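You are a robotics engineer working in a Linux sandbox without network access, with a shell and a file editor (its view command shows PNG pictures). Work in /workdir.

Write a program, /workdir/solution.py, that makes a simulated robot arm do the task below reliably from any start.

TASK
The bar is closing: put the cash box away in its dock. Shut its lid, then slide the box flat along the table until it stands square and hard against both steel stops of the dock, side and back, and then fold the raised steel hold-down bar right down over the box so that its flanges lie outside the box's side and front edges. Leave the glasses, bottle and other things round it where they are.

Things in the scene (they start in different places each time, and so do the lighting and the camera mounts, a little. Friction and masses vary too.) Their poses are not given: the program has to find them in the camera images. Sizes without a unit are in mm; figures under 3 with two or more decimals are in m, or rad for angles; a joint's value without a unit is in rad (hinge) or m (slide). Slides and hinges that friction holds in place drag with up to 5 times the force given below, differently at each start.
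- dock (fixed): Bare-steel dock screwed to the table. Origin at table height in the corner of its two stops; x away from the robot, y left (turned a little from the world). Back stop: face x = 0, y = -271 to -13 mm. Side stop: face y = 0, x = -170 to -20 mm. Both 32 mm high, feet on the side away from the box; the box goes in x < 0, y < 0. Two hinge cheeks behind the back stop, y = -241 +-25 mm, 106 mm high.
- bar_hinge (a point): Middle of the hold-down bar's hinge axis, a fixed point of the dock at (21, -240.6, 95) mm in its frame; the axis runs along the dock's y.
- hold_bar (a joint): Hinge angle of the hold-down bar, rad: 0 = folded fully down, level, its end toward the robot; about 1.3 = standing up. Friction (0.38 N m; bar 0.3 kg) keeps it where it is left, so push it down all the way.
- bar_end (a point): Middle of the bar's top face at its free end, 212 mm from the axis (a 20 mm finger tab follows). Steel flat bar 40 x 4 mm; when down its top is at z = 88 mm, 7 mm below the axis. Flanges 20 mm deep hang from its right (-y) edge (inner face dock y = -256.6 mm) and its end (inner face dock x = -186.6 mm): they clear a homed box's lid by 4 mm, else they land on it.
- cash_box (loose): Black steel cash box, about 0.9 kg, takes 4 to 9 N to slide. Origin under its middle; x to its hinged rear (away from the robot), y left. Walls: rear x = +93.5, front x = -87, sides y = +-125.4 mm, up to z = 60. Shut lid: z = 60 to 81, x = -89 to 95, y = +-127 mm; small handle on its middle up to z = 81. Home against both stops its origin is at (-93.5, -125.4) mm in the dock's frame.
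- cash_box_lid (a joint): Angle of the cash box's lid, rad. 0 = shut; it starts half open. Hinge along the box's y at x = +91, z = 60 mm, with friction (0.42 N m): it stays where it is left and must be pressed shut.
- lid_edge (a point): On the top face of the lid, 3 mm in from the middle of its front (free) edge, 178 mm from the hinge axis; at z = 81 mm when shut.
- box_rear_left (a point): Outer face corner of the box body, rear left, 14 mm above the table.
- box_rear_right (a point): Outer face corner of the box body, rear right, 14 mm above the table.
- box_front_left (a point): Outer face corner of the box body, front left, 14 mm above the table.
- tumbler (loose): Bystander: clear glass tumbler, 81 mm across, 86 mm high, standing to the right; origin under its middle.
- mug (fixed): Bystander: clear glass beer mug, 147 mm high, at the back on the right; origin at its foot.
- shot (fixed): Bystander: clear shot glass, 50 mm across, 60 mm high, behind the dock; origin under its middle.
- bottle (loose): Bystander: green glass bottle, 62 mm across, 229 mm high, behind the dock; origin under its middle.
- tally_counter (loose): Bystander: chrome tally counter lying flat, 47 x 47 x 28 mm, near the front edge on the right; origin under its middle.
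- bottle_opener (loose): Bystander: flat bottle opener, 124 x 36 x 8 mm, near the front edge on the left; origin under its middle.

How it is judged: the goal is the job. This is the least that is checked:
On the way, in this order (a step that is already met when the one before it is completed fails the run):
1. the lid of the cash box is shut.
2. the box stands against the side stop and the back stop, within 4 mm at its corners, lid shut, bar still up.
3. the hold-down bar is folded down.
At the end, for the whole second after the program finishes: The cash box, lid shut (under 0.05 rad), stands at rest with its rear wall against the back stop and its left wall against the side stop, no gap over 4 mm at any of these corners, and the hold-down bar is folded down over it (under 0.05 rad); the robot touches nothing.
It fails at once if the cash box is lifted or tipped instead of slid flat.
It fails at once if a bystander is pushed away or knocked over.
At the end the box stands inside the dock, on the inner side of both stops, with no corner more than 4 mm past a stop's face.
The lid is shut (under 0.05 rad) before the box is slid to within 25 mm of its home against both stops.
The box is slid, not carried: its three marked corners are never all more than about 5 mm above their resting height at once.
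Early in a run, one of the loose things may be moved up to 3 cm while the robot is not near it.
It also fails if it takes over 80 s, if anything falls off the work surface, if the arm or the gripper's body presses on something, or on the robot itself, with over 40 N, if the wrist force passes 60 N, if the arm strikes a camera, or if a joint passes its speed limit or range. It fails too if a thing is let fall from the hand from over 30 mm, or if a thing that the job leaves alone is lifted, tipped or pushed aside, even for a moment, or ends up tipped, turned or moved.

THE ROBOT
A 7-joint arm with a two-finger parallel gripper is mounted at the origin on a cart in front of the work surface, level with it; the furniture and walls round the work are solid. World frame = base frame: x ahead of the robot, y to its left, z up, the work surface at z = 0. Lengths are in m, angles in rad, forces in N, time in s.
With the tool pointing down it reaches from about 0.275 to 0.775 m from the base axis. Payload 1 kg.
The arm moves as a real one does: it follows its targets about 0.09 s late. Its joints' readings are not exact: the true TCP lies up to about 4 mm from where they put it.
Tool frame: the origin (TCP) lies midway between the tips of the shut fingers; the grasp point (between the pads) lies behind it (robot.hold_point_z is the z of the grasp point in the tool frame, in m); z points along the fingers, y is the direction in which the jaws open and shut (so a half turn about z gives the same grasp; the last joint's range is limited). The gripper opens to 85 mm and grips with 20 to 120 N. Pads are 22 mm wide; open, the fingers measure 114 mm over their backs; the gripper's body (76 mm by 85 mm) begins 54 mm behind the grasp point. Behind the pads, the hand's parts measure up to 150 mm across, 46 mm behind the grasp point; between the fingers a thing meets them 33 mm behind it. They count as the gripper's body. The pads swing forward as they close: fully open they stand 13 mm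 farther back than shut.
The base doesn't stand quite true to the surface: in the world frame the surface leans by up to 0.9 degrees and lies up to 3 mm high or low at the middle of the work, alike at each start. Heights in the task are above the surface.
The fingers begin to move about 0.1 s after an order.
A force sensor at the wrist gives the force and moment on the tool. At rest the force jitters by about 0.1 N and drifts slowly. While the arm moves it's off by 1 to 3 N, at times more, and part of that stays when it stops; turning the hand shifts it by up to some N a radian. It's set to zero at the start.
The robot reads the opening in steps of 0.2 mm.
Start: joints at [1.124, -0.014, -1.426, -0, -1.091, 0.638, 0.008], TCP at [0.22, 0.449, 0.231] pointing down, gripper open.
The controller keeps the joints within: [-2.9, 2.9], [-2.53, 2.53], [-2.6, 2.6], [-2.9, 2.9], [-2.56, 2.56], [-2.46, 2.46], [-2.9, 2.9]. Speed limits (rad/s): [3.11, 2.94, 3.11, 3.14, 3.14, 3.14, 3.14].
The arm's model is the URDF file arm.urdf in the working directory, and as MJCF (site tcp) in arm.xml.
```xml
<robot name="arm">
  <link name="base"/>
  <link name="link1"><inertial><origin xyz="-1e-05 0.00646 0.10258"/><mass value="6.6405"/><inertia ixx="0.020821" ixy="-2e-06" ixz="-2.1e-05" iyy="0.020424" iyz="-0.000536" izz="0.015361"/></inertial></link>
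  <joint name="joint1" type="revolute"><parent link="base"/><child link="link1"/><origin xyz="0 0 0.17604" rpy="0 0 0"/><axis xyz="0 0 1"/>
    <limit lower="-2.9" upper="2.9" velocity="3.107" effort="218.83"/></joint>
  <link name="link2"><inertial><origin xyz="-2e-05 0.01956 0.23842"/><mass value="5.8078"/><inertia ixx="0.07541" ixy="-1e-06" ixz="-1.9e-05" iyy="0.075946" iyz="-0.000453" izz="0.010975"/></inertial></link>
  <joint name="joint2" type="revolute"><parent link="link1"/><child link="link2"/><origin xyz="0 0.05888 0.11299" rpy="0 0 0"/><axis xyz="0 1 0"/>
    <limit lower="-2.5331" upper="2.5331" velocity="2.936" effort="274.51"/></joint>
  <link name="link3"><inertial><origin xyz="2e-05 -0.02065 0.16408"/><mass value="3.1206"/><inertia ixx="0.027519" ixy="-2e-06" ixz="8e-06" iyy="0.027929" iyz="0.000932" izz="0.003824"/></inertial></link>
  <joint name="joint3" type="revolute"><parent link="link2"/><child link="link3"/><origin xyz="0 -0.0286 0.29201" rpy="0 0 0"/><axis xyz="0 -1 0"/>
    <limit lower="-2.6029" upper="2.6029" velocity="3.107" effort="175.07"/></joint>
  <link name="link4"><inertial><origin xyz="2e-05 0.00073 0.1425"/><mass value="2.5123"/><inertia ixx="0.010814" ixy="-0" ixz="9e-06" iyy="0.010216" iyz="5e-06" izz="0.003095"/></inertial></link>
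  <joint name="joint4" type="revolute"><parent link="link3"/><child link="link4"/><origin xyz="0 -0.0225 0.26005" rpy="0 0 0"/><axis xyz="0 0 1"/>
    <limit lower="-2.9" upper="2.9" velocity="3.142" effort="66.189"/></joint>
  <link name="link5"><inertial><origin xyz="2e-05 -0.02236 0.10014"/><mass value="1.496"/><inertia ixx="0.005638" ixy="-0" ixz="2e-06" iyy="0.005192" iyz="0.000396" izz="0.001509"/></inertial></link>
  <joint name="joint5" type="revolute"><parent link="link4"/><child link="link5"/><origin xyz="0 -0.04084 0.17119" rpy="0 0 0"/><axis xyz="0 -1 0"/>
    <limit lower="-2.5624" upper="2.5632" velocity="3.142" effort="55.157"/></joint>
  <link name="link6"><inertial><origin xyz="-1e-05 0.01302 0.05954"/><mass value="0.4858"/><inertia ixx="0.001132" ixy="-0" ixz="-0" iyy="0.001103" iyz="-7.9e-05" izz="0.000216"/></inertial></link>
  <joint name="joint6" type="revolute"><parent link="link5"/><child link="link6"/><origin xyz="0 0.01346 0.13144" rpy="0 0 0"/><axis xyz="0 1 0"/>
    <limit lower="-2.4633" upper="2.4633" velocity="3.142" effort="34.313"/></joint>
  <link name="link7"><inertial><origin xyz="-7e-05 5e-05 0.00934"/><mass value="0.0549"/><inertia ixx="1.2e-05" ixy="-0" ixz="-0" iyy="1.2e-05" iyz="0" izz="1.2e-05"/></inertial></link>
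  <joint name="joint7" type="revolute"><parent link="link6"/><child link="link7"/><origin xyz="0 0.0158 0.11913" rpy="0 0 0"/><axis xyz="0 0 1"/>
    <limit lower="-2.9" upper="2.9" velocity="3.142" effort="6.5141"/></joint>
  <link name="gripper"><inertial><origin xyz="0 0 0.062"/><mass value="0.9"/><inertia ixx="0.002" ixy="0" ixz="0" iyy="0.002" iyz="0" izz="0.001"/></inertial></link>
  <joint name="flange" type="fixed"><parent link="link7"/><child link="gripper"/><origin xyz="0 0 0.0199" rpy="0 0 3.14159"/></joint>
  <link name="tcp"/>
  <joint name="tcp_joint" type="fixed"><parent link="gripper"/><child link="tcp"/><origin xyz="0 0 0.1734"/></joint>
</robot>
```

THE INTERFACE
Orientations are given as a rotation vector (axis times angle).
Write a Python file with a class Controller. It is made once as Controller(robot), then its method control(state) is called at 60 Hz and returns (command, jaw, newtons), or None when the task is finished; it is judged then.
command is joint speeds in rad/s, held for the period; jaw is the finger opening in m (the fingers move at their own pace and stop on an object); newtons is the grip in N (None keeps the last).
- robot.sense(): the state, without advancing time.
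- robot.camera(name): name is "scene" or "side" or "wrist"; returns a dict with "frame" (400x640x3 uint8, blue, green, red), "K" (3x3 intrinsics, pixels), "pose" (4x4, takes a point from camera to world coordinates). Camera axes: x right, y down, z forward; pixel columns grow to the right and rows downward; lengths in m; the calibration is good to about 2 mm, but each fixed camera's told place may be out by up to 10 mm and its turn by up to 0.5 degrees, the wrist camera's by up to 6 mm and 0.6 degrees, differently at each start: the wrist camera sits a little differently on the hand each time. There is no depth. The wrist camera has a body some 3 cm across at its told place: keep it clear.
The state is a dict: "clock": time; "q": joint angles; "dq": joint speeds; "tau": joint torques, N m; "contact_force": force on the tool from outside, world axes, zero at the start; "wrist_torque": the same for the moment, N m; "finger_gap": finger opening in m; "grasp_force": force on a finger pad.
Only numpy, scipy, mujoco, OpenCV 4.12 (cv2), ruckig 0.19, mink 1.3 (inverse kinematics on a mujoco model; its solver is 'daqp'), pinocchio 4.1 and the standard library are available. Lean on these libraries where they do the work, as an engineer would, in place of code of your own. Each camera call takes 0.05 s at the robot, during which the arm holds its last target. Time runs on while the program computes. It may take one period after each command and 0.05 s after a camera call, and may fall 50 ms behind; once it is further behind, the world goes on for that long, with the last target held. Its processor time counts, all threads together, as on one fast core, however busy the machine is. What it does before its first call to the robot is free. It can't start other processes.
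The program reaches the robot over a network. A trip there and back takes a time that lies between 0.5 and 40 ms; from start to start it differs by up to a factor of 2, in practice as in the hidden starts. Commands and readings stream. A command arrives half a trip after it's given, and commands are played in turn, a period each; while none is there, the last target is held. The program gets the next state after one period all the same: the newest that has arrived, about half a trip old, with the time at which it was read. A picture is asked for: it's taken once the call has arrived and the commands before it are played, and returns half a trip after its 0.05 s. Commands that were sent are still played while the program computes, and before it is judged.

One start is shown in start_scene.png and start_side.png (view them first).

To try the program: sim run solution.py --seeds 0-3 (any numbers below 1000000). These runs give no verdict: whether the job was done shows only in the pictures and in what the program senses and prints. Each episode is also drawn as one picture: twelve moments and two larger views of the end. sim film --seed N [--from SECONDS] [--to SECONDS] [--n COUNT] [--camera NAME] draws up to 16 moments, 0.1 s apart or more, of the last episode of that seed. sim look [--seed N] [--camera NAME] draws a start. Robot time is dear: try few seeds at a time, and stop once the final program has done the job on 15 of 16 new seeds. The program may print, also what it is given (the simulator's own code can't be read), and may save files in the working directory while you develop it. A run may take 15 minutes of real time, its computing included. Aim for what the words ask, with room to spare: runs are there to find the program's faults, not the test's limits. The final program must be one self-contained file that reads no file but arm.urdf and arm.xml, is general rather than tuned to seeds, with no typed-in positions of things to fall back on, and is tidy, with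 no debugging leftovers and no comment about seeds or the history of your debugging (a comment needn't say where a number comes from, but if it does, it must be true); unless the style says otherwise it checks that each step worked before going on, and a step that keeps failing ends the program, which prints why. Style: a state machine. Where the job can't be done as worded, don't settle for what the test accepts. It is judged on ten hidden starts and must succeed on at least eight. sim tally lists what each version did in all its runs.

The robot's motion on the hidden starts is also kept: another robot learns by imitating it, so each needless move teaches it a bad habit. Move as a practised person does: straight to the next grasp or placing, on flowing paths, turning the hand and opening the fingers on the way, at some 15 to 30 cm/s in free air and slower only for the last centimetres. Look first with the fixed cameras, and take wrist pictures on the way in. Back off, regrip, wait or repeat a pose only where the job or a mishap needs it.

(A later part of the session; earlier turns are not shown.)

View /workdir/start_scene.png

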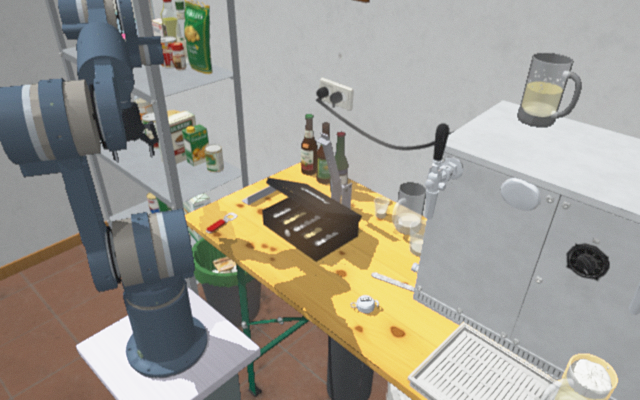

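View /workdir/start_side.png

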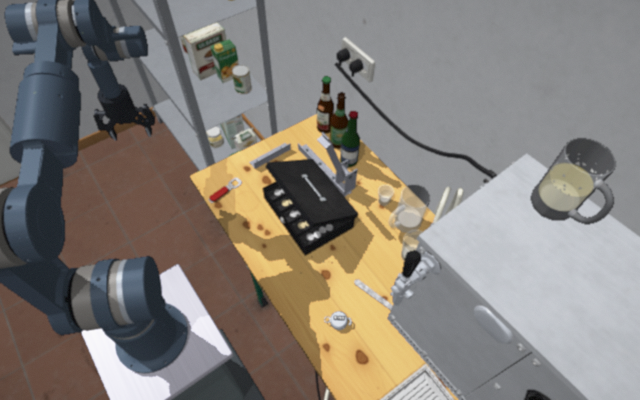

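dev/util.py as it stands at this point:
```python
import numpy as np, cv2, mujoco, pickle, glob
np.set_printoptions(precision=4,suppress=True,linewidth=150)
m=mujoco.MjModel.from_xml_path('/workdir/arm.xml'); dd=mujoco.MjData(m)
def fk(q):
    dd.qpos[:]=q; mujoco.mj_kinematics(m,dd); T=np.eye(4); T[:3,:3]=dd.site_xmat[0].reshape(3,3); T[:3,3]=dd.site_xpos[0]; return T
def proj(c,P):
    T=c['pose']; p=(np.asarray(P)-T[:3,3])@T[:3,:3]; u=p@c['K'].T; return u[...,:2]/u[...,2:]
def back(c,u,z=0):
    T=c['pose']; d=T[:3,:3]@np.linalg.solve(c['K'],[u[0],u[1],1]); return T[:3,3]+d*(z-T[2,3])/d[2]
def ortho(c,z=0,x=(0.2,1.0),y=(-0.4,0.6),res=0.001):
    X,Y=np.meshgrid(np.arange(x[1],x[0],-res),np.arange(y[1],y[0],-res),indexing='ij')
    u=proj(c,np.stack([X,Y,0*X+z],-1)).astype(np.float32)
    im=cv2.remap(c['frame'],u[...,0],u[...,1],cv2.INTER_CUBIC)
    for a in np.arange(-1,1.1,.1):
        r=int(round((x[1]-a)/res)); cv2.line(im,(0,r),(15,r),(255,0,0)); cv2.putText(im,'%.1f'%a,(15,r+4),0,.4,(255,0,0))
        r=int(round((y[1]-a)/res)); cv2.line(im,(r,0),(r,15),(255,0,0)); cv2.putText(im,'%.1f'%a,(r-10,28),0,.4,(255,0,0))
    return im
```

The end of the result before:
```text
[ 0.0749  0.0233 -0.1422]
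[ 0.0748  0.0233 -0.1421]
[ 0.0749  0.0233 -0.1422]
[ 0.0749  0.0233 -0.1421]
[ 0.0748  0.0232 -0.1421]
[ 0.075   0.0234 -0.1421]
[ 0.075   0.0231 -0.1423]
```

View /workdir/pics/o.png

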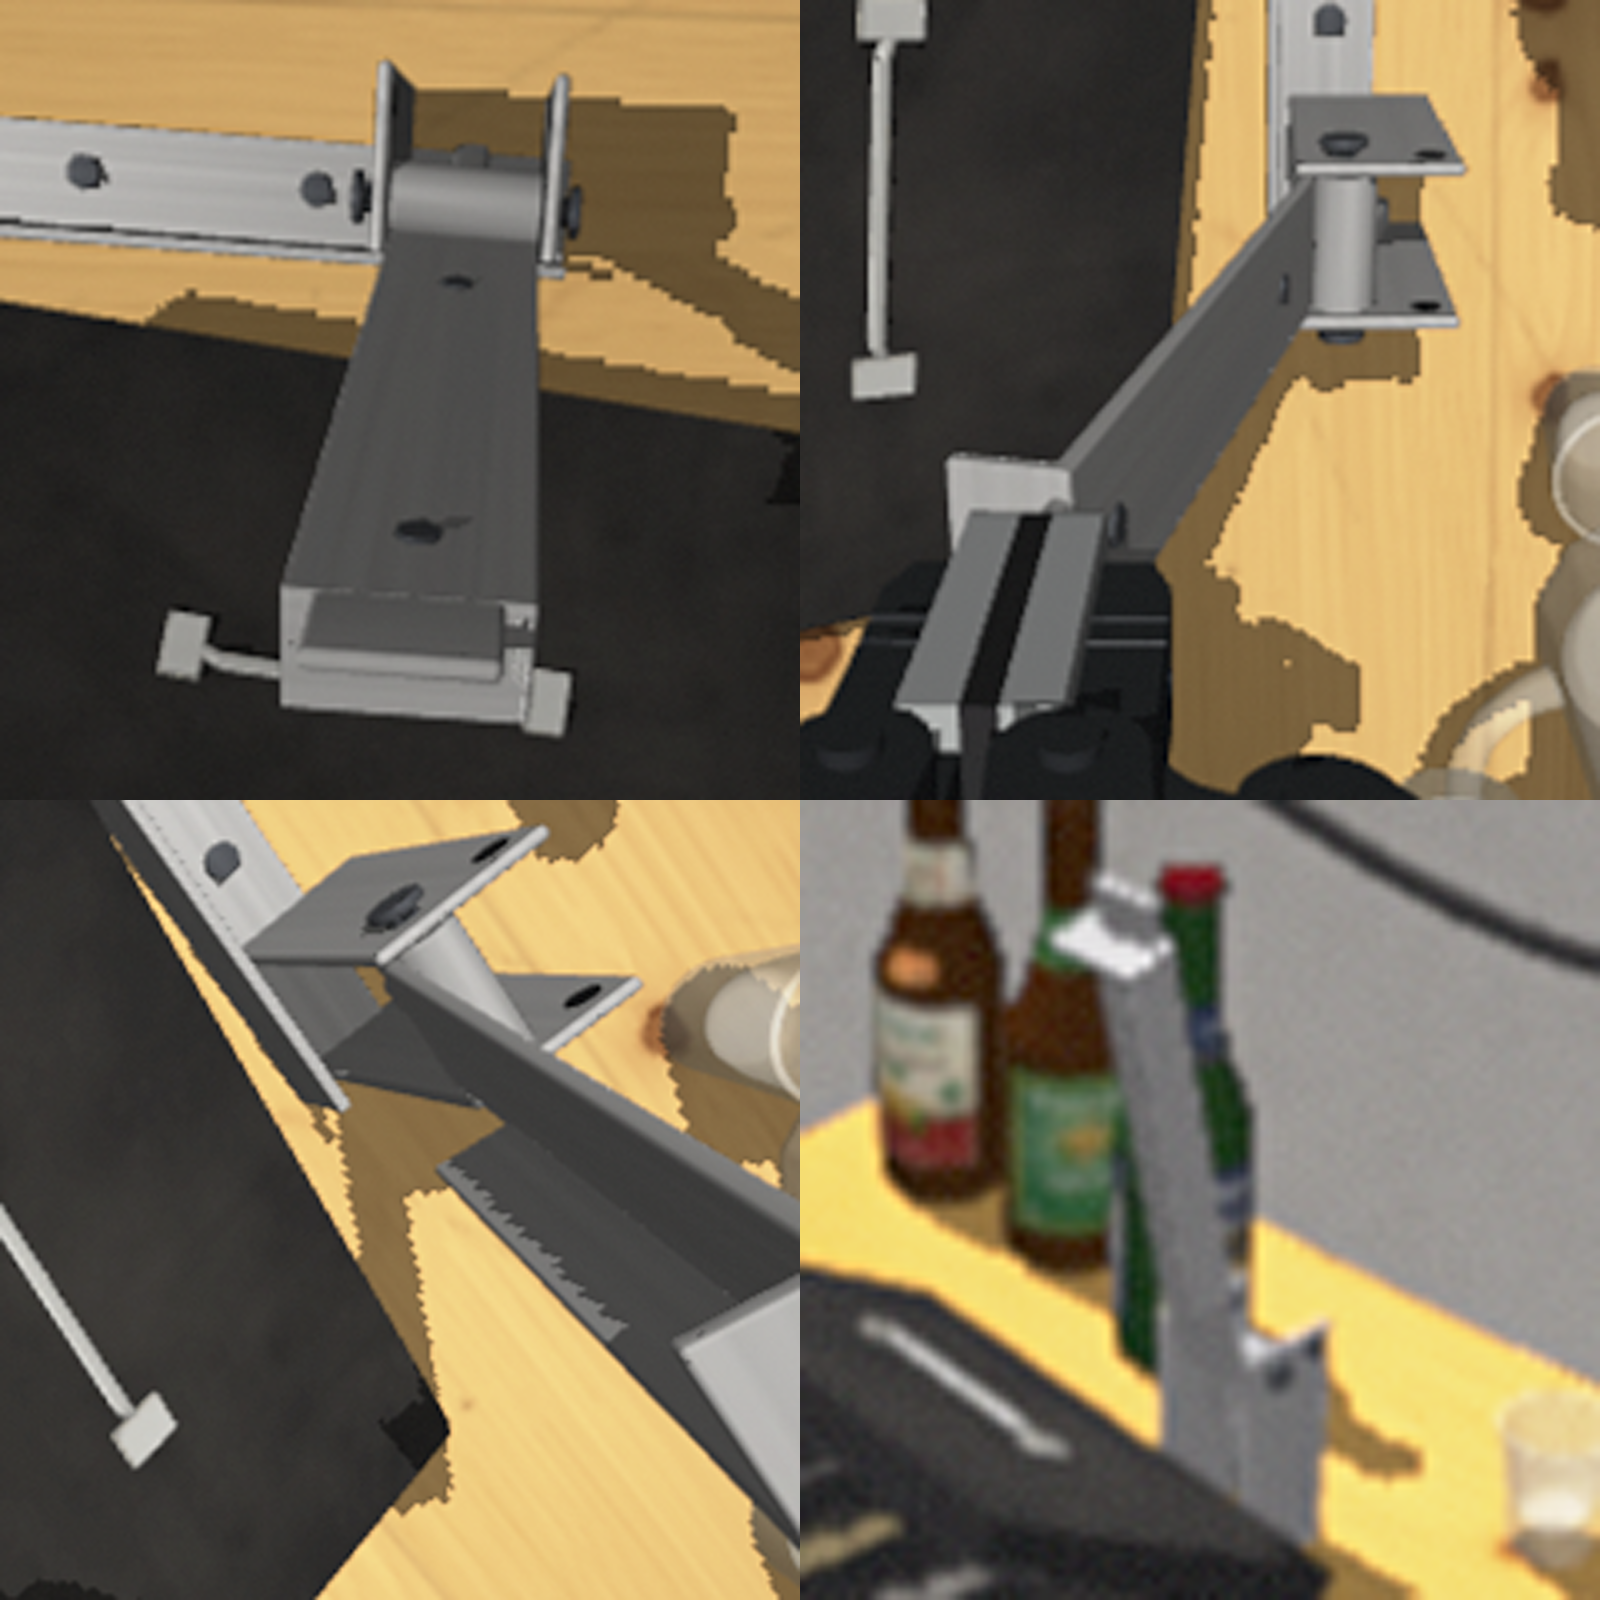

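```bash
cd /workdir; python -c "
import mujoco; print(mujoco.__version__); print(mujoco.mj_multiRay.__doc__)"
cat > dev/vision.py <<'E'
import itertools

import cv2
import mujoco
import numpy as np
from scipy.spatial.transform import Rotation

# ---------------------------------------------------------------------------- scene model
WOOD, BLACK, STEEL, HAND = range(4)
CAMERAS = ("scene", "side", "wrist")
DOCK, BAR, BOX, LID = [3, 4, 5], 6, [7, 8, 9], 10     # places in the state vector
JOINTS = 11


def cuboid(material, x, y, z):
    """MJCF box from its extents in mm."""
    lo, hi = np.array([x, y, z]).T / 1000
    pos, size = (" ".join(map(str, v)) for v in ((lo + hi) / 2, (hi - lo) / 2))
    return f'<geom type="box" group="{material}" pos="{pos}" size="{size}"/>'


PLANAR = '<joint type="slide" axis="1 0 0"/><joint type="slide" axis="0 1 0"/><joint axis="0 0 1"/>'
SCENE_XML = f"""
<mujoco><worldbody>
  <body name="table">
    <inertial pos="0 0 0" mass="1" diaginertia="1 1 1"/>
    <joint type="slide" axis="0 0 1"/>
    <joint axis="1 0 0" pos="0.525 0 0"/><joint axis="0 1 0" pos="0.525 0 0"/>
    <body name="dock">{PLANAR}
      {cuboid(STEEL, (0, 3), (-271, -13), (0, 32))}{cuboid(STEEL, (0, 32), (-271, -13), (0, 3))}
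      {cuboid(STEEL, (-170, -20), (0, 3), (0, 32))}{cuboid(STEEL, (-170, -20), (0, 32), (0, 3))}
      {cuboid(STEEL, (4, 56), (-266, -263), (0, 106))}{cuboid(STEEL, (4, 56), (-218, -215), (0, 106))}
      <body name="bar" pos="0.021 -0.2406 0.095"><joint axis="0 1 0"/>
        {cuboid(STEEL, (-212, 0), (-20, 20), (-11, -7))}{cuboid(STEEL, (-232, -212), (-14, 14), (-11, -7))}
        {cuboid(STEEL, (-212, -50), (-20, -16), (-31, -11))}{cuboid(STEEL, (-212, -208), (-20, 20), (-31, -11))}
      </body>
    </body>
    <body name="box">{PLANAR}
      {cuboid(BLACK, (-87, 93.5), (-125.4, 125.4), (0, 60))}
      <body name="lid" pos="0.091 0 0.06"><joint axis="0 1 0"/>
        {cuboid(BLACK, (-180, 4), (-127, 127), (0, 21))}
      </body>
    </body>
  </body>
  <body name="hand" mocap="true">
    {cuboid(HAND, (-17, 17), (-64, 64), (-50, 6))}{cuboid(HAND, (-26, 26), (-82, 82), (-110, -40))}
    {cuboid(HAND, (-48, 48), (-48, 48), (-380, -70))}
  </body>
</worldbody></mujoco>"""


def yellowness(bgr):
    """High on wood, in sun or shade; near zero on steel."""
    warm = (bgr[..., 1] + bgr[..., 2]) / 2
    return (warm - bgr[..., 0]) / (warm + 20)


def brightness(bgr):
    return (bgr[..., 1] + bgr[..., 2]) / 2


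def project(K, pose, points):
    rays = (points - pose[:3, 3]) @ pose[:3, :3] @ K.T
    return rays[..., :2] / rays[..., 2:]


def sample(frame, pixels):
    pixels = pixels.astype(np.float32)
    return cv2.remap(frame, pixels, None, cv2.INTER_LINEAR, borderMode=cv2.BORDER_REPLICATE).astype(np.float32)


class Scene:
    """Estimate of the table, dock, bar, box and lid and of the errors of the camera poses.

    An iterated Kalman filter fits the outline of a cuboid model to the edges in the pictures.
    """

    def __init__(self):
        self.model = mujoco.MjModel.from_xml_string(SCENE_XML)
        self.data = mujoco.MjData(self.model)
        fixed, wrist = [0.006] * 3 + [0.005] * 3, [0.003] * 3 + [0.006] * 3
        self.cov = np.diag(np.square([0.003, 0.009, 0.009] + [0.05, 0.05, 0.3, 0.3] * 2 + 2 * fixed + wrist))
        self.x = np.zeros(len(self.cov))
        self._sample_edges()

    def _sample_edges(self):
        m, rows = self.model, []
        for geom in np.flatnonzero(m.geom_group != HAND):
            for axis, s1, s2 in itertools.product(range(3), (-1, 1), (-1, 1)):
                along, n1, n2 = np.roll(np.eye(3), -axis, 0) * [[1], [s1], [s2]]
                size = m.geom_size[geom]
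                count = int(2 * size[axis] / 0.009)
                for t in (np.arange(count) + 0.5) / max(count, 1) * 2 - 1:
                    rows.append((geom, ((t * along + n1 + n2) * size, along, n1, n2)))
        self.edge_geom = np.array([r[0] for r in rows])
        self.edge_local = np.array([r[1] for r in rows])
        # moves[b, j]: joint j carries body b
        self.moves = np.zeros((m.nbody, JOINTS))
        for body in range(1, m.nbody):
            self.moves[body] = self.moves[m.body_parentid[body]] + (m.jnt_bodyid == body)

    def frame(self, body):
        """Pose of a body in the world."""
        self._place()
        pose = np.eye(4)
        pose[:3, :3], pose[:3, 3] = self.data.body(body).xmat.reshape(3, 3), self.data.body(body).xpos
        return pose

    def loosen(self, index, sigma):
        """Allow for these states having changed since the last picture."""
        self.cov[index, index] += np.square(sigma)

    def _place(self):
        self.data.qpos[:] = self.x[:JOINTS]
        mujoco.mj_kinematics(self.model, self.data)

    @staticmethod
    def _camera_states(name):
        first = JOINTS + 6 * CAMERAS.index(name)
        return np.arange(first, first + 6)

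    def _camera_pose(self, view):
        error, fix = self.x[self._camera_states(view["name"])], np.eye(4)
        fix[:3, 3], fix[:3, :3] = error[:3], cv2.Rodrigues(error[3:])[0]
        return view["pose"] @ fix

    def _cast(self, origin, rays):
        """First geom on each ray, -1 for none."""
        hit, dist = np.zeros(len(rays), np.int32), np.zeros(len(rays))
        mujoco.mj_multiRay(self.model, self.data, origin.copy(), rays.ravel(), None, 1, -1,
                           hit, dist, None, len(rays), 10.0)
        return hit

    def _outline(self, view, materials):
        """Visible model edges between unlike materials: points, pixels, outward normals, geoms, backgrounds."""
        m, d, K, pose = self.model, self.data, view["K"], self._camera_pose(view)
        d.mocap_pos[0] = view["hand"][:3, 3]
        mujoco.mju_mat2Quat(d.mocap_quat[0], view["hand"][:3, :3].ravel())
        self._place()
        eye, geom = pose[:3, 3], self.edge_geom
        point, along, n1, n2 = np.einsum("nij,nkj->kni", d.geom_xmat.reshape(-1, 3, 3)[geom], self.edge_local)
        point = point + d.geom_xpos[geom]
        ray = point - eye
        pixel = project(K, pose, point)
        keep = ((ray * n1).sum(1) * (ray * n2).sum(1) < 0) & (ray @ pose[:3, 2] > 0.03)
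        keep &= np.isin(m.geom_group[geom], materials)
        keep &= (pixel > 4).all(1) & (pixel < np.array(view["frame"].shape[1::-1]) - 5).all(1)
        point, ray, pixel, geom, along, out = (a[keep] for a in (point, ray, pixel, geom, along, n1 + n2))
        side = np.cross(ray, along)
        side *= (np.sign((side * out).sum(1)) / np.linalg.norm(side, axis=1))[:, None]
        normal = (side @ pose[:3, :3])[:, :2]
        normal /= np.linalg.norm(normal, axis=1, keepdims=True)
        one_pixel = side * (ray @ pose[:3, 2])[:, None] / K[0, 0]
        inner, near, far = (self._cast(eye, ray + k * one_pixel) for k in (-0.05, 0.5, 2.5))
        group = np.append(m.geom_group, WOOD)
        keep = (inner == geom) & (group[near] == group[far]) & (group[far] != group[geom]) & (group[far] != HAND)
        return point[keep], pixel[keep], normal[keep], geom[keep], group[far][keep]

    def _edge_strength(self, view, pixel, normal, geom, behind, reach):
        """Step across the edge, and how much it looks like the expected one, at each offset along the normals."""
        offsets = np.arange(-reach - 3, reach + 4)
        colour = sample(view["frame"], pixel[:, None] + offsets[:, None] * normal[:, None])
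        on_wood = ((self.model.geom_group[geom] == STEEL) & (behind == WOOD))[:, None]
        on_black = (behind == BLACK)[:, None]
        light, yellow = brightness(colour), yellowness(colour)
        value = np.where(on_wood, yellow, np.where(on_black, -light, light))
        step = value[:, 2:] - value[:, :-2]
        inside, outside = light[:, 1:-5] + 20, light[:, 5:-1] + 20
        contrast = np.log(outside / inside) * np.where(on_black, -1, 1)
        steel = 3 * (yellow[:, 5:-1] - yellow[:, 1:-5]) * (yellow[:, 1:-5] < 0.25)
        return step[:, 1:-1], np.clip(np.where(on_wood, steel, contrast), 0, 1)

    def _measure(self, view, reach, materials):
        """Offsets in pixels from the model's outline to the picture's edges, their Jacobian, and their geoms."""
        point, pixel, normal, geom, behind = self._outline(view, materials)
        if not len(point):
            return np.zeros(0), np.zeros((0, len(self.x))), geom
        step, likeness = self._edge_strength(view, pixel, normal, geom, behind, reach)
        before, middle, after = step[:, :-2], step[:, 1:-1], step[:, 2:]
        offsets = np.arange(-reach, reach + 1)
        score = likeness * ((middle >= before) & (middle > after) & (middle > 0) & (likeness > 0.25))
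        score = score * np.exp(-0.5 * (offsets / reach) ** 2)
        best = np.arange(len(point)), score.argmax(1)
        bend = np.minimum(before[best] - 2 * middle[best] + after[best], -1e-6)
        offset = offsets[best[1]] + 0.5 * (before[best] - after[best]) / bend
        offset[score[best] == 0] = np.nan

        m, d, K, pose = self.model, self.data, view["K"], self._camera_pose(view)
        local = (point - pose[:3, 3]) @ pose[:3, :3]
        slope = np.c_[normal, -(normal * local[:, :2]).sum(1) / local[:, 2]] * K[0, 0] / local[:, 2:]
        world = slope @ pose[:3, :3].T
        hinge = (m.jnt_type == mujoco.mjtJoint.mjJNT_HINGE)[:, None]
        linear = np.where(hinge, np.cross(d.xanchor, d.xaxis), d.xaxis)
        jacobian = np.zeros((len(point), len(self.x)))
        jacobian[:, :JOINTS] = world @ linear.T + np.cross(point, world) @ (d.xaxis * hinge).T
        jacobian[:, :JOINTS] *= self.moves[m.geom_bodyid[geom]]
        jacobian[:, self._camera_states(view["name"])] = -np.c_[slope, np.cross(local, slope)]
        return offset, jacobian, geom

    def fit(self, views, reaches, materials=(BLACK, STEEL), commit=True):
        """Fit to the pictures, searching `reaches` pixels for edges. Yields after each small piece of work.

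        Returns, for each material, the share of its outline that lies on an edge. A poor fit is discarded.
        """
        prior, prior_info = self.x.copy(), np.linalg.inv(self.cov)
        for reach in reaches:
            parts = []
            for view in views:
                parts.append(self._measure(view, reach, materials))
                yield
            offset, jacobian, geom = (np.concatenate(p) for p in zip(*parts))
            found = np.isfinite(offset)
            r, J, move = offset[found], jacobian[found], np.zeros(len(prior))
            for scale in (reach / 2, reach / 4, reach / 6):
                weight = 1 / (1 + ((r - J @ move) / max(scale, 0.7)) ** 2) / 2.0 ** 2
                info = prior_info + J.T @ (J * weight[:, None])
                move = np.linalg.solve(info, J.T @ (weight * r) + prior_info @ (prior - self.x))
            self.x += move
        close = np.abs(offset - jacobian @ move) < 1.5
        group = self.model.geom_group[geom]
        support = {k: close[group == k].sum() / max((group == k).sum(), 20) for k in materials}
        if commit:
            if support[BLACK] < 0.55:
                self.x = prior
            else:
                self.cov = np.linalg.inv(info)
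        return support

    def _match(self, view, body, states, angles, feature):
        """Coarse search of the arm's whole reach for a body, in the picture laid flat on the table."""
        m, d, K, pose, cell = self.model, self.data, view["K"], self._camera_pose(view), 0.005
        origin, half = np.array([0.0, -0.9]), 72
        grid = np.stack(np.meshgrid(np.arange(220), np.arange(360)), -1) * cell + origin
        pixels = project(K, pose, np.dstack([grid, np.zeros(grid.shape[:2])]))
        flat = feature(sample(view["frame"], pixels), pixels).astype(np.float32)
        flat = cv2.copyMakeBorder(flat, *[half] * 4, cv2.BORDER_REPLICATE)
        reachable = (np.abs(np.linalg.norm(grid, axis=2) - 0.57) < 0.3) & (grid[..., 0] > 0.25)
        geoms = np.flatnonzero(self.moves[m.geom_bodyid, states[0]] * (m.geom_bodyid != m.body("bar").id))
        signs, eye, best = np.array(list(itertools.product((-1, 1), repeat=3))), pose[:3, 3], (-np.inf, None)
        for angle in angles:
            self.x[states[2:]] = angle
            self._place()
            shape = np.zeros((2 * half + 1,) * 2, np.uint8)
            for g in geoms:
                ray = (signs * m.geom_size[g]) @ d.geom_xmat[g].reshape(3, 3).T + d.geom_xpos[g] - eye
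                shadow = (eye - ray * eye[2] / ray[:, 2:])[:, :2] - self.x[states[:2]]
                cv2.fillConvexPoly(shape, cv2.convexHull(np.int32((shadow / cell + half) * 16)), 1, shift=4)
            rim = cv2.dilate(shape, np.ones((7, 7), np.uint8)) - shape
            template = np.float32(shape / shape.sum() - rim / rim.sum())
            score = np.where(reachable, cv2.matchTemplate(flat, template, cv2.TM_CCORR), -np.inf)
            if score.max() > best[0]:
                best = score.max(), np.r_[grid.reshape(-1, 2)[score.argmax()], angle]
        self.x[states] = best[1]
        return best[0]

    def locate(self, scene, side):
        """Find everything afresh in the fixed cameras. Returns the fit's support."""
        def dark(colour, _):
            return np.clip((150 - brightness(colour)) / 60, 0, 1)

        def grey(colour, pixels):
            hidden = sample(box_mask, pixels)
            return np.clip((0.35 - yellowness(colour)) / 0.2, 0, 1) * (1 - hidden) + 0.4 * hidden

        views, turns = (scene, side), np.arange(-0.3, 0.31, 0.1)
        self.x[BOX[:2]] = self.x[DOCK[:2]] = 0.525, 0
        self._match(side, "box", BOX + [LID], [(0, 0.6)], dark)
        self._match(side, "box", BOX + [LID], list(itertools.product(turns, (0.3, 0.6, 0.9))), dark)
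        yield from self.fit(views, (14, 12, 8, 5), (BLACK,), commit=False)

        box_mask = np.zeros(side["frame"].shape[:2], np.uint8)
        outline = self._outline(side, (BLACK,))[1]
        cv2.fillConvexPoly(box_mask, cv2.convexHull(np.int32(outline)), 1)
        self.x[DOCK[:2]] = self.x[BOX[:2]]
        self._match(side, "dock", DOCK, [(0,)], grey)
        self._match(side, "dock", DOCK, [(t,) for t in np.arange(-0.3, 0.31, 0.05)], grey)

        scores, angles = [], np.arange(0.9, 1.65, 0.04)
        for self.x[BAR] in angles:
            score = 0
            for view in views:
                _, pixel, normal, geom, behind = self._outline(view, (STEEL,))
                on_bar = self.model.geom_bodyid[geom] == self.model.body("bar").id
                score += self._edge_strength(view, pixel, normal, geom, behind, 1)[1][on_bar].mean()
            scores.append(score)
        self.x[BAR] = angles[np.argmax(scores)]
        self.x[JOINTS:] = self.x[:3] = 0
        return (yield from self.fit(views, (8, 6, 4, 3, 3)))
E
cat > dev/tv.py <<'E'
import sys,time;sys.path.insert(0,'/workdir/dev')
from util import *
import vision as V
def run(g):
    try:
        while 1: next(g)
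    except StopIteration as e: return e.value
def draw(S,v,box=None,k=3):
    im=cv2.resize(v['frame'],None,fx=k,fy=k,interpolation=cv2.INTER_CUBIC)
    p,px,n,g,b=S._outline(v,(1,2)); off=S._measure(v,3,(1,2))[0]
    for u,o in zip(px,off): cv2.circle(im,tuple(np.int32(((u+.5)*k-.5)*16)),20,(0,200,0) if abs(o)<1.5 else (0,0,255),-1,cv2.LINE_AA,4)
    if box: im=im[box[1]*k:box[3]*k,box[0]*k:box[2]*k]
    return im
if __name__=='__main__':
  cv2.setNumThreads(1)
  A=[];B=[]
  for i,f in enumerate(sorted(glob.glob('data/cap*.pkl'))):
    d=pickle.load(open(f,'rb'))
    for n in V.CAMERAS: d[n].update(name=n,hand=fk(d['state']['q']))
    S=V.Scene(); t=time.process_time(); s=run(S.locate(d['scene'],d['side'])); t=time.process_time()-t
    rel=np.linalg.inv(S.frame('dock'))@S.frame('box')
    print(i,'%.2f'%t,np.round(list(s.values()),2),S.x[:11],'gap',-rel[:2,3]-[.0935,.1254],'%.3f'%(S.x[9]-S.x[5]))
    A.append(draw(S,d['side'],(225,105,385,270)));B.append(draw(S,d['scene'],(225,110,385,275)))
  for n,I in (('o',A),('o2',B)): cv2.imwrite('pics/%s.png'%n,np.vstack([np.hstack(I[i:i+4]) for i in (0,4,8)]))
E
python dev/tv.py
```

```text
3.10.0
mj_multiRay(m: mujoco._structs.MjModel, d: mujoco._structs.MjData, pnt: typing.Annotated[numpy.typing.NDArray[numpy.float64], "[3, 1]"], vec: typing.Annotated[numpy.typing.NDArray[numpy.float64], "[m, 1]"], geomgroup: typing.Annotated[numpy.typing.NDArray[numpy.uint8], "[6, 1]"] | None, flg_static: bool, bodyexclude: typing.SupportsInt | typing.SupportsIndex, geomid: typing.Annotated[numpy.typing.NDArray[numpy.int32], "[m, 1]", "flags.writeable"], dist: typing.Annotated[numpy.typing.NDArray[numpy.float64], "[m, 1]", "flags.writeable"], normal: typing.Annotated[numpy.typing.NDArray[numpy.float64], "[m, 1]", "flags.writeable"] | None, nray: typing.SupportsInt | typing.SupportsIndex, cutoff: typing.SupportsFloat | typing.SupportsIndex) -> None

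Intersect multiple rays emanating from a single point, compute normals if given. Similar semantics to mj_ray, but vec, normal and dist are arrays. Geoms further than cutoff are ignored.

0 0.34 [0.98 0.71] [-0.0015  0.0018  0.0052  0.6999  0.3007 -0.0866  1.4151  0.5554  0.1097 -0.0366  0.6197] gap [0.034  0.0773] 0.050
1 0.35 [0.95 0.78] [-0.0025  0.      0.007   0.7068  0.3557  0.0821  1.2224  0.5884  0.0873  0.0511  0.6134] gap [0.0465 0.1323] -0.031
2 0.35 [0.96 0.76] [-0.0023 -0.0037  0.0043  0.6974  0.3012  0.0124  1.2447  0.5603  0.0411 -0.0555  0.6735] gap [0.0468 0.133 ] -0.068
3 0.34 [0.99 0.78] [-0.0019  0.0028  0.0045  0.7025  0.3201 -0.0423  1.3202  0.5555  0.1025 -0.1516  0.5377] gap [0.0441 0.0982] -0.109
4 0.33 [0.94 0.74] [-0.002  -0.0001  0.0062  0.7105  0.3507 -0.032   1.4026  0.5588  0.0907 -0.123   0.4639] gap [0.0497 0.1394] -0.091
5 0.34 [0.95 0.82] [-0.0018  0.0003  0.006   0.7033  0.3231 -0.0552  1.3258  0.554   0.0673 -0.1282  0.7196] gap [0.0415 0.1383] -0.073
6 0.32 [0.98 0.83] [-0.0012  0.0014  0.0022  0.7121  0.3167 -0.0231  1.2393  0.5774  0.0839 -0.0509  0.6608] gap [0.0357 0.1105] -0.028
7 0.32 [0.95 0.68] [-0.0015 -0.0013  0.006   0.7     0.355  -0.0285  1.2937  0.5542  0.1522  0.0225  0.6935] gap [0.0465 0.0814] 0.051
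8 0.37 [0.93 0.7 ] [-0.0014  0.0028  0.0047  0.7043  0.3145  0.0471  1.3018  0.5822  0.1044  0.1288  0.4626] gap [0.0384 0.0787] 0.082
9 0.34 [0.99 0.83] [-0.0014 -0.0045  0.0068  0.7053  0.3482  0.0549  1.2935  0.5863  0.0803  0.0205  0.4824] gap [0.04   0.1356] -0.034
10 0.37 [0.96 0.76] [-0.0007  0.0035  0.0036  0.712   0.3063 -0.0575  1.398   0.5615  0.025   0.0111  0.5838] gap [0.0406 0.1641] 0.069
11 0.35 [0.92 0.85] [-0.0014 -0.0019  0.0038  0.6919  0.3212 -0.0687  1.3316  0.5374  0.1304 -0.1426  0.7433] gap [0.0476 0.0756] -0.074
12 0.35 [0.97 0.82] [-0.0024 -0.0019  0.0045  0.6963  0.3616 -0.0324  1.3672  0.5457  0.0865 -0.1259  0.7195] gap [0.048  0.1545] -0.094
13 0.35 [0.94 0.77] [-0.0014 -0.0022  0.0056  0.7077  0.347  -0.0448  1.4179  0.559   0.1541 -0.1354  0.7318] gap [0.0464 0.0739] -0.091
```

View /workdir/pics/o.png

```bash
cd /workdir; cat > dev/tv2.py <<'E'
from tv import *
P,L=pickle.load(open('data/survey.pkl','rb'))
for p in P: p['hand']=fk(p['state']['q'])
S=V.Scene(); print(run(S.locate(P[0],P[1])),S.x[:11])
I=[]
for p in P[3:]:
    if p is P[3]: S.loosen(V.BOX,[.02,.02,.05])
    t=time.process_time();s=run(S.fit([p],(40,20,8,4,3) if p is P[3] else (12,6,3,3)));t=time.process_time()-t
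    print(p['name'],'%.3f'%t,np.round(list(s.values()),2),S.x[:11],S.x[-6:])
    if p['name']=='wrist': I.append(draw(S,p))
cv2.imwrite('pics/o3.png',cv2.resize(np.vstack([np.hstack(I[i:i+2]) for i in (0,2,4)]),None,fx=.5,fy=.5,interpolation=cv2.INTER_AREA))
E
python dev/tv2.py
```

View /workdir/pics/o3.png

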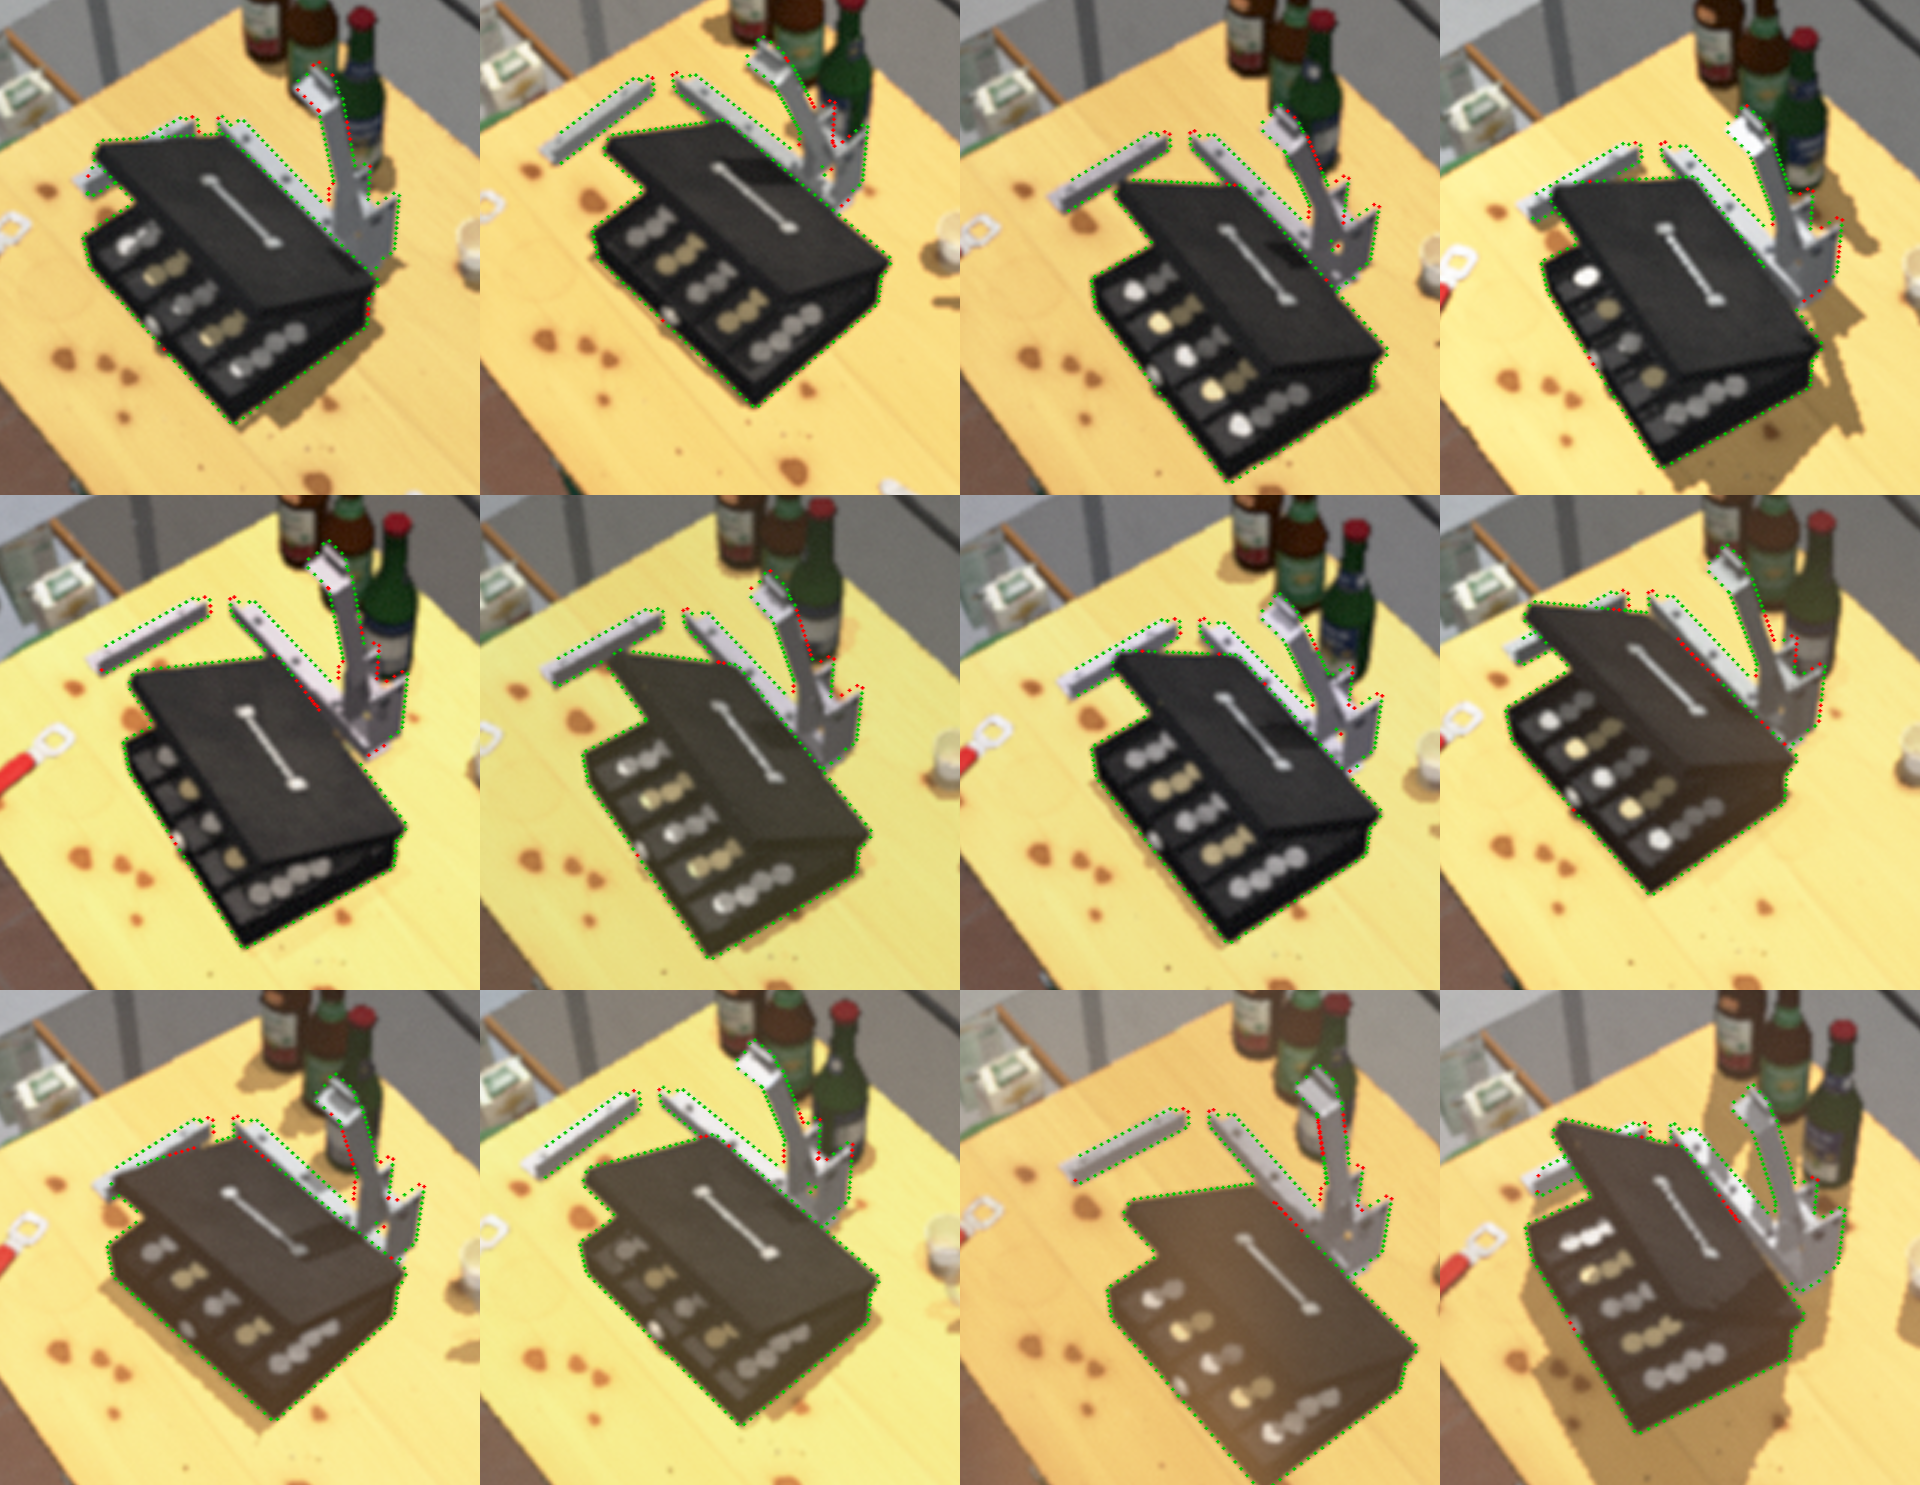

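```text
{1: np.float64(0.9836065573770492), 2: np.float64(0.8125)} [-0.0019  0.0028  0.0042  0.7024  0.3194 -0.0464  1.3242  0.5554  0.1024 -0.1515  0.538 ]
wrist 0.013 [0.98 0.75] [-0.0012 -0.0011  0.0053  0.6923  0.2961 -0.0458  1.3251  0.5458  0.0799 -0.1569  0.5318] [-0.002  -0.004  -0.001   0.0066 -0.0024 -0.0036]
scene 0.014 [1.   0.72] [-0.0014 -0.0022  0.0074  0.6928  0.2971 -0.0435  1.3193  0.5467  0.0808 -0.1567  0.5318] [-0.0018 -0.0049 -0.0011  0.0068 -0.0025 -0.0049]
side 0.012 [0.96 0.84] [-0.0018 -0.0017  0.0074  0.6934  0.2975 -0.0447  1.3196  0.5471  0.0813 -0.1559  0.5322] [-0.0018 -0.0054 -0.001   0.0072 -0.0026 -0.0056]
wrist 0.011 [0.96 0.39] [-0.0017  0.0002 -0.003   0.6917  0.294  -0.0657  1.3451  0.5444  0.0816 -0.1574  0.5397] [-0.0008 -0.0065 -0.0014  0.0017 -0.0085 -0.005 ]
wrist 0.013 [1.   0.58] [-0.0018  0.0011 -0.0026  0.6899  0.2927 -0.0627  1.3454  0.5436  0.08   -0.1573  0.5388] [ 0.     -0.0046 -0.0009  0.0024 -0.0093 -0.0043]
wrist 0.013 [1.  0.3] [-0.0016  0.0002 -0.0031  0.6893  0.2929 -0.0617  1.3471  0.5434  0.08   -0.1572  0.5402] [-0.0006 -0.0052 -0.0009  0.0006 -0.0084 -0.0041]
scene 0.016 [1.   0.73] [-0.0017  0.0003 -0.0023  0.6893  0.2929 -0.0618  1.3463  0.5434  0.08   -0.1571  0.5397] [-0.0005 -0.0053 -0.0008  0.0004 -0.0086 -0.0041]
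side 0.014 [0.95 0.88] [-0.0019  0.0006 -0.0022  0.6893  0.2929 -0.0617  1.3463  0.5434  0.08   -0.1569  0.5397] [-0.0005 -0.0053 -0.0007  0.0004 -0.0087 -0.0043]
wrist 0.011 [1.  0.4] [-0.0016  0.0002 -0.0051  0.689   0.2925 -0.0607  1.348   0.5433  0.0796 -0.1573  0.5418] [-0.0012 -0.005  -0.0002  0.0007 -0.0058 -0.0034]
wrist 0.016 [1.   0.61] [-0.0016  0.0028 -0.0063  0.6889  0.2925 -0.061   1.3477  0.5432  0.0799 -0.1569  0.5422] [-0.0019 -0.0043 -0.0002  0.0024 -0.0046 -0.0035]
```

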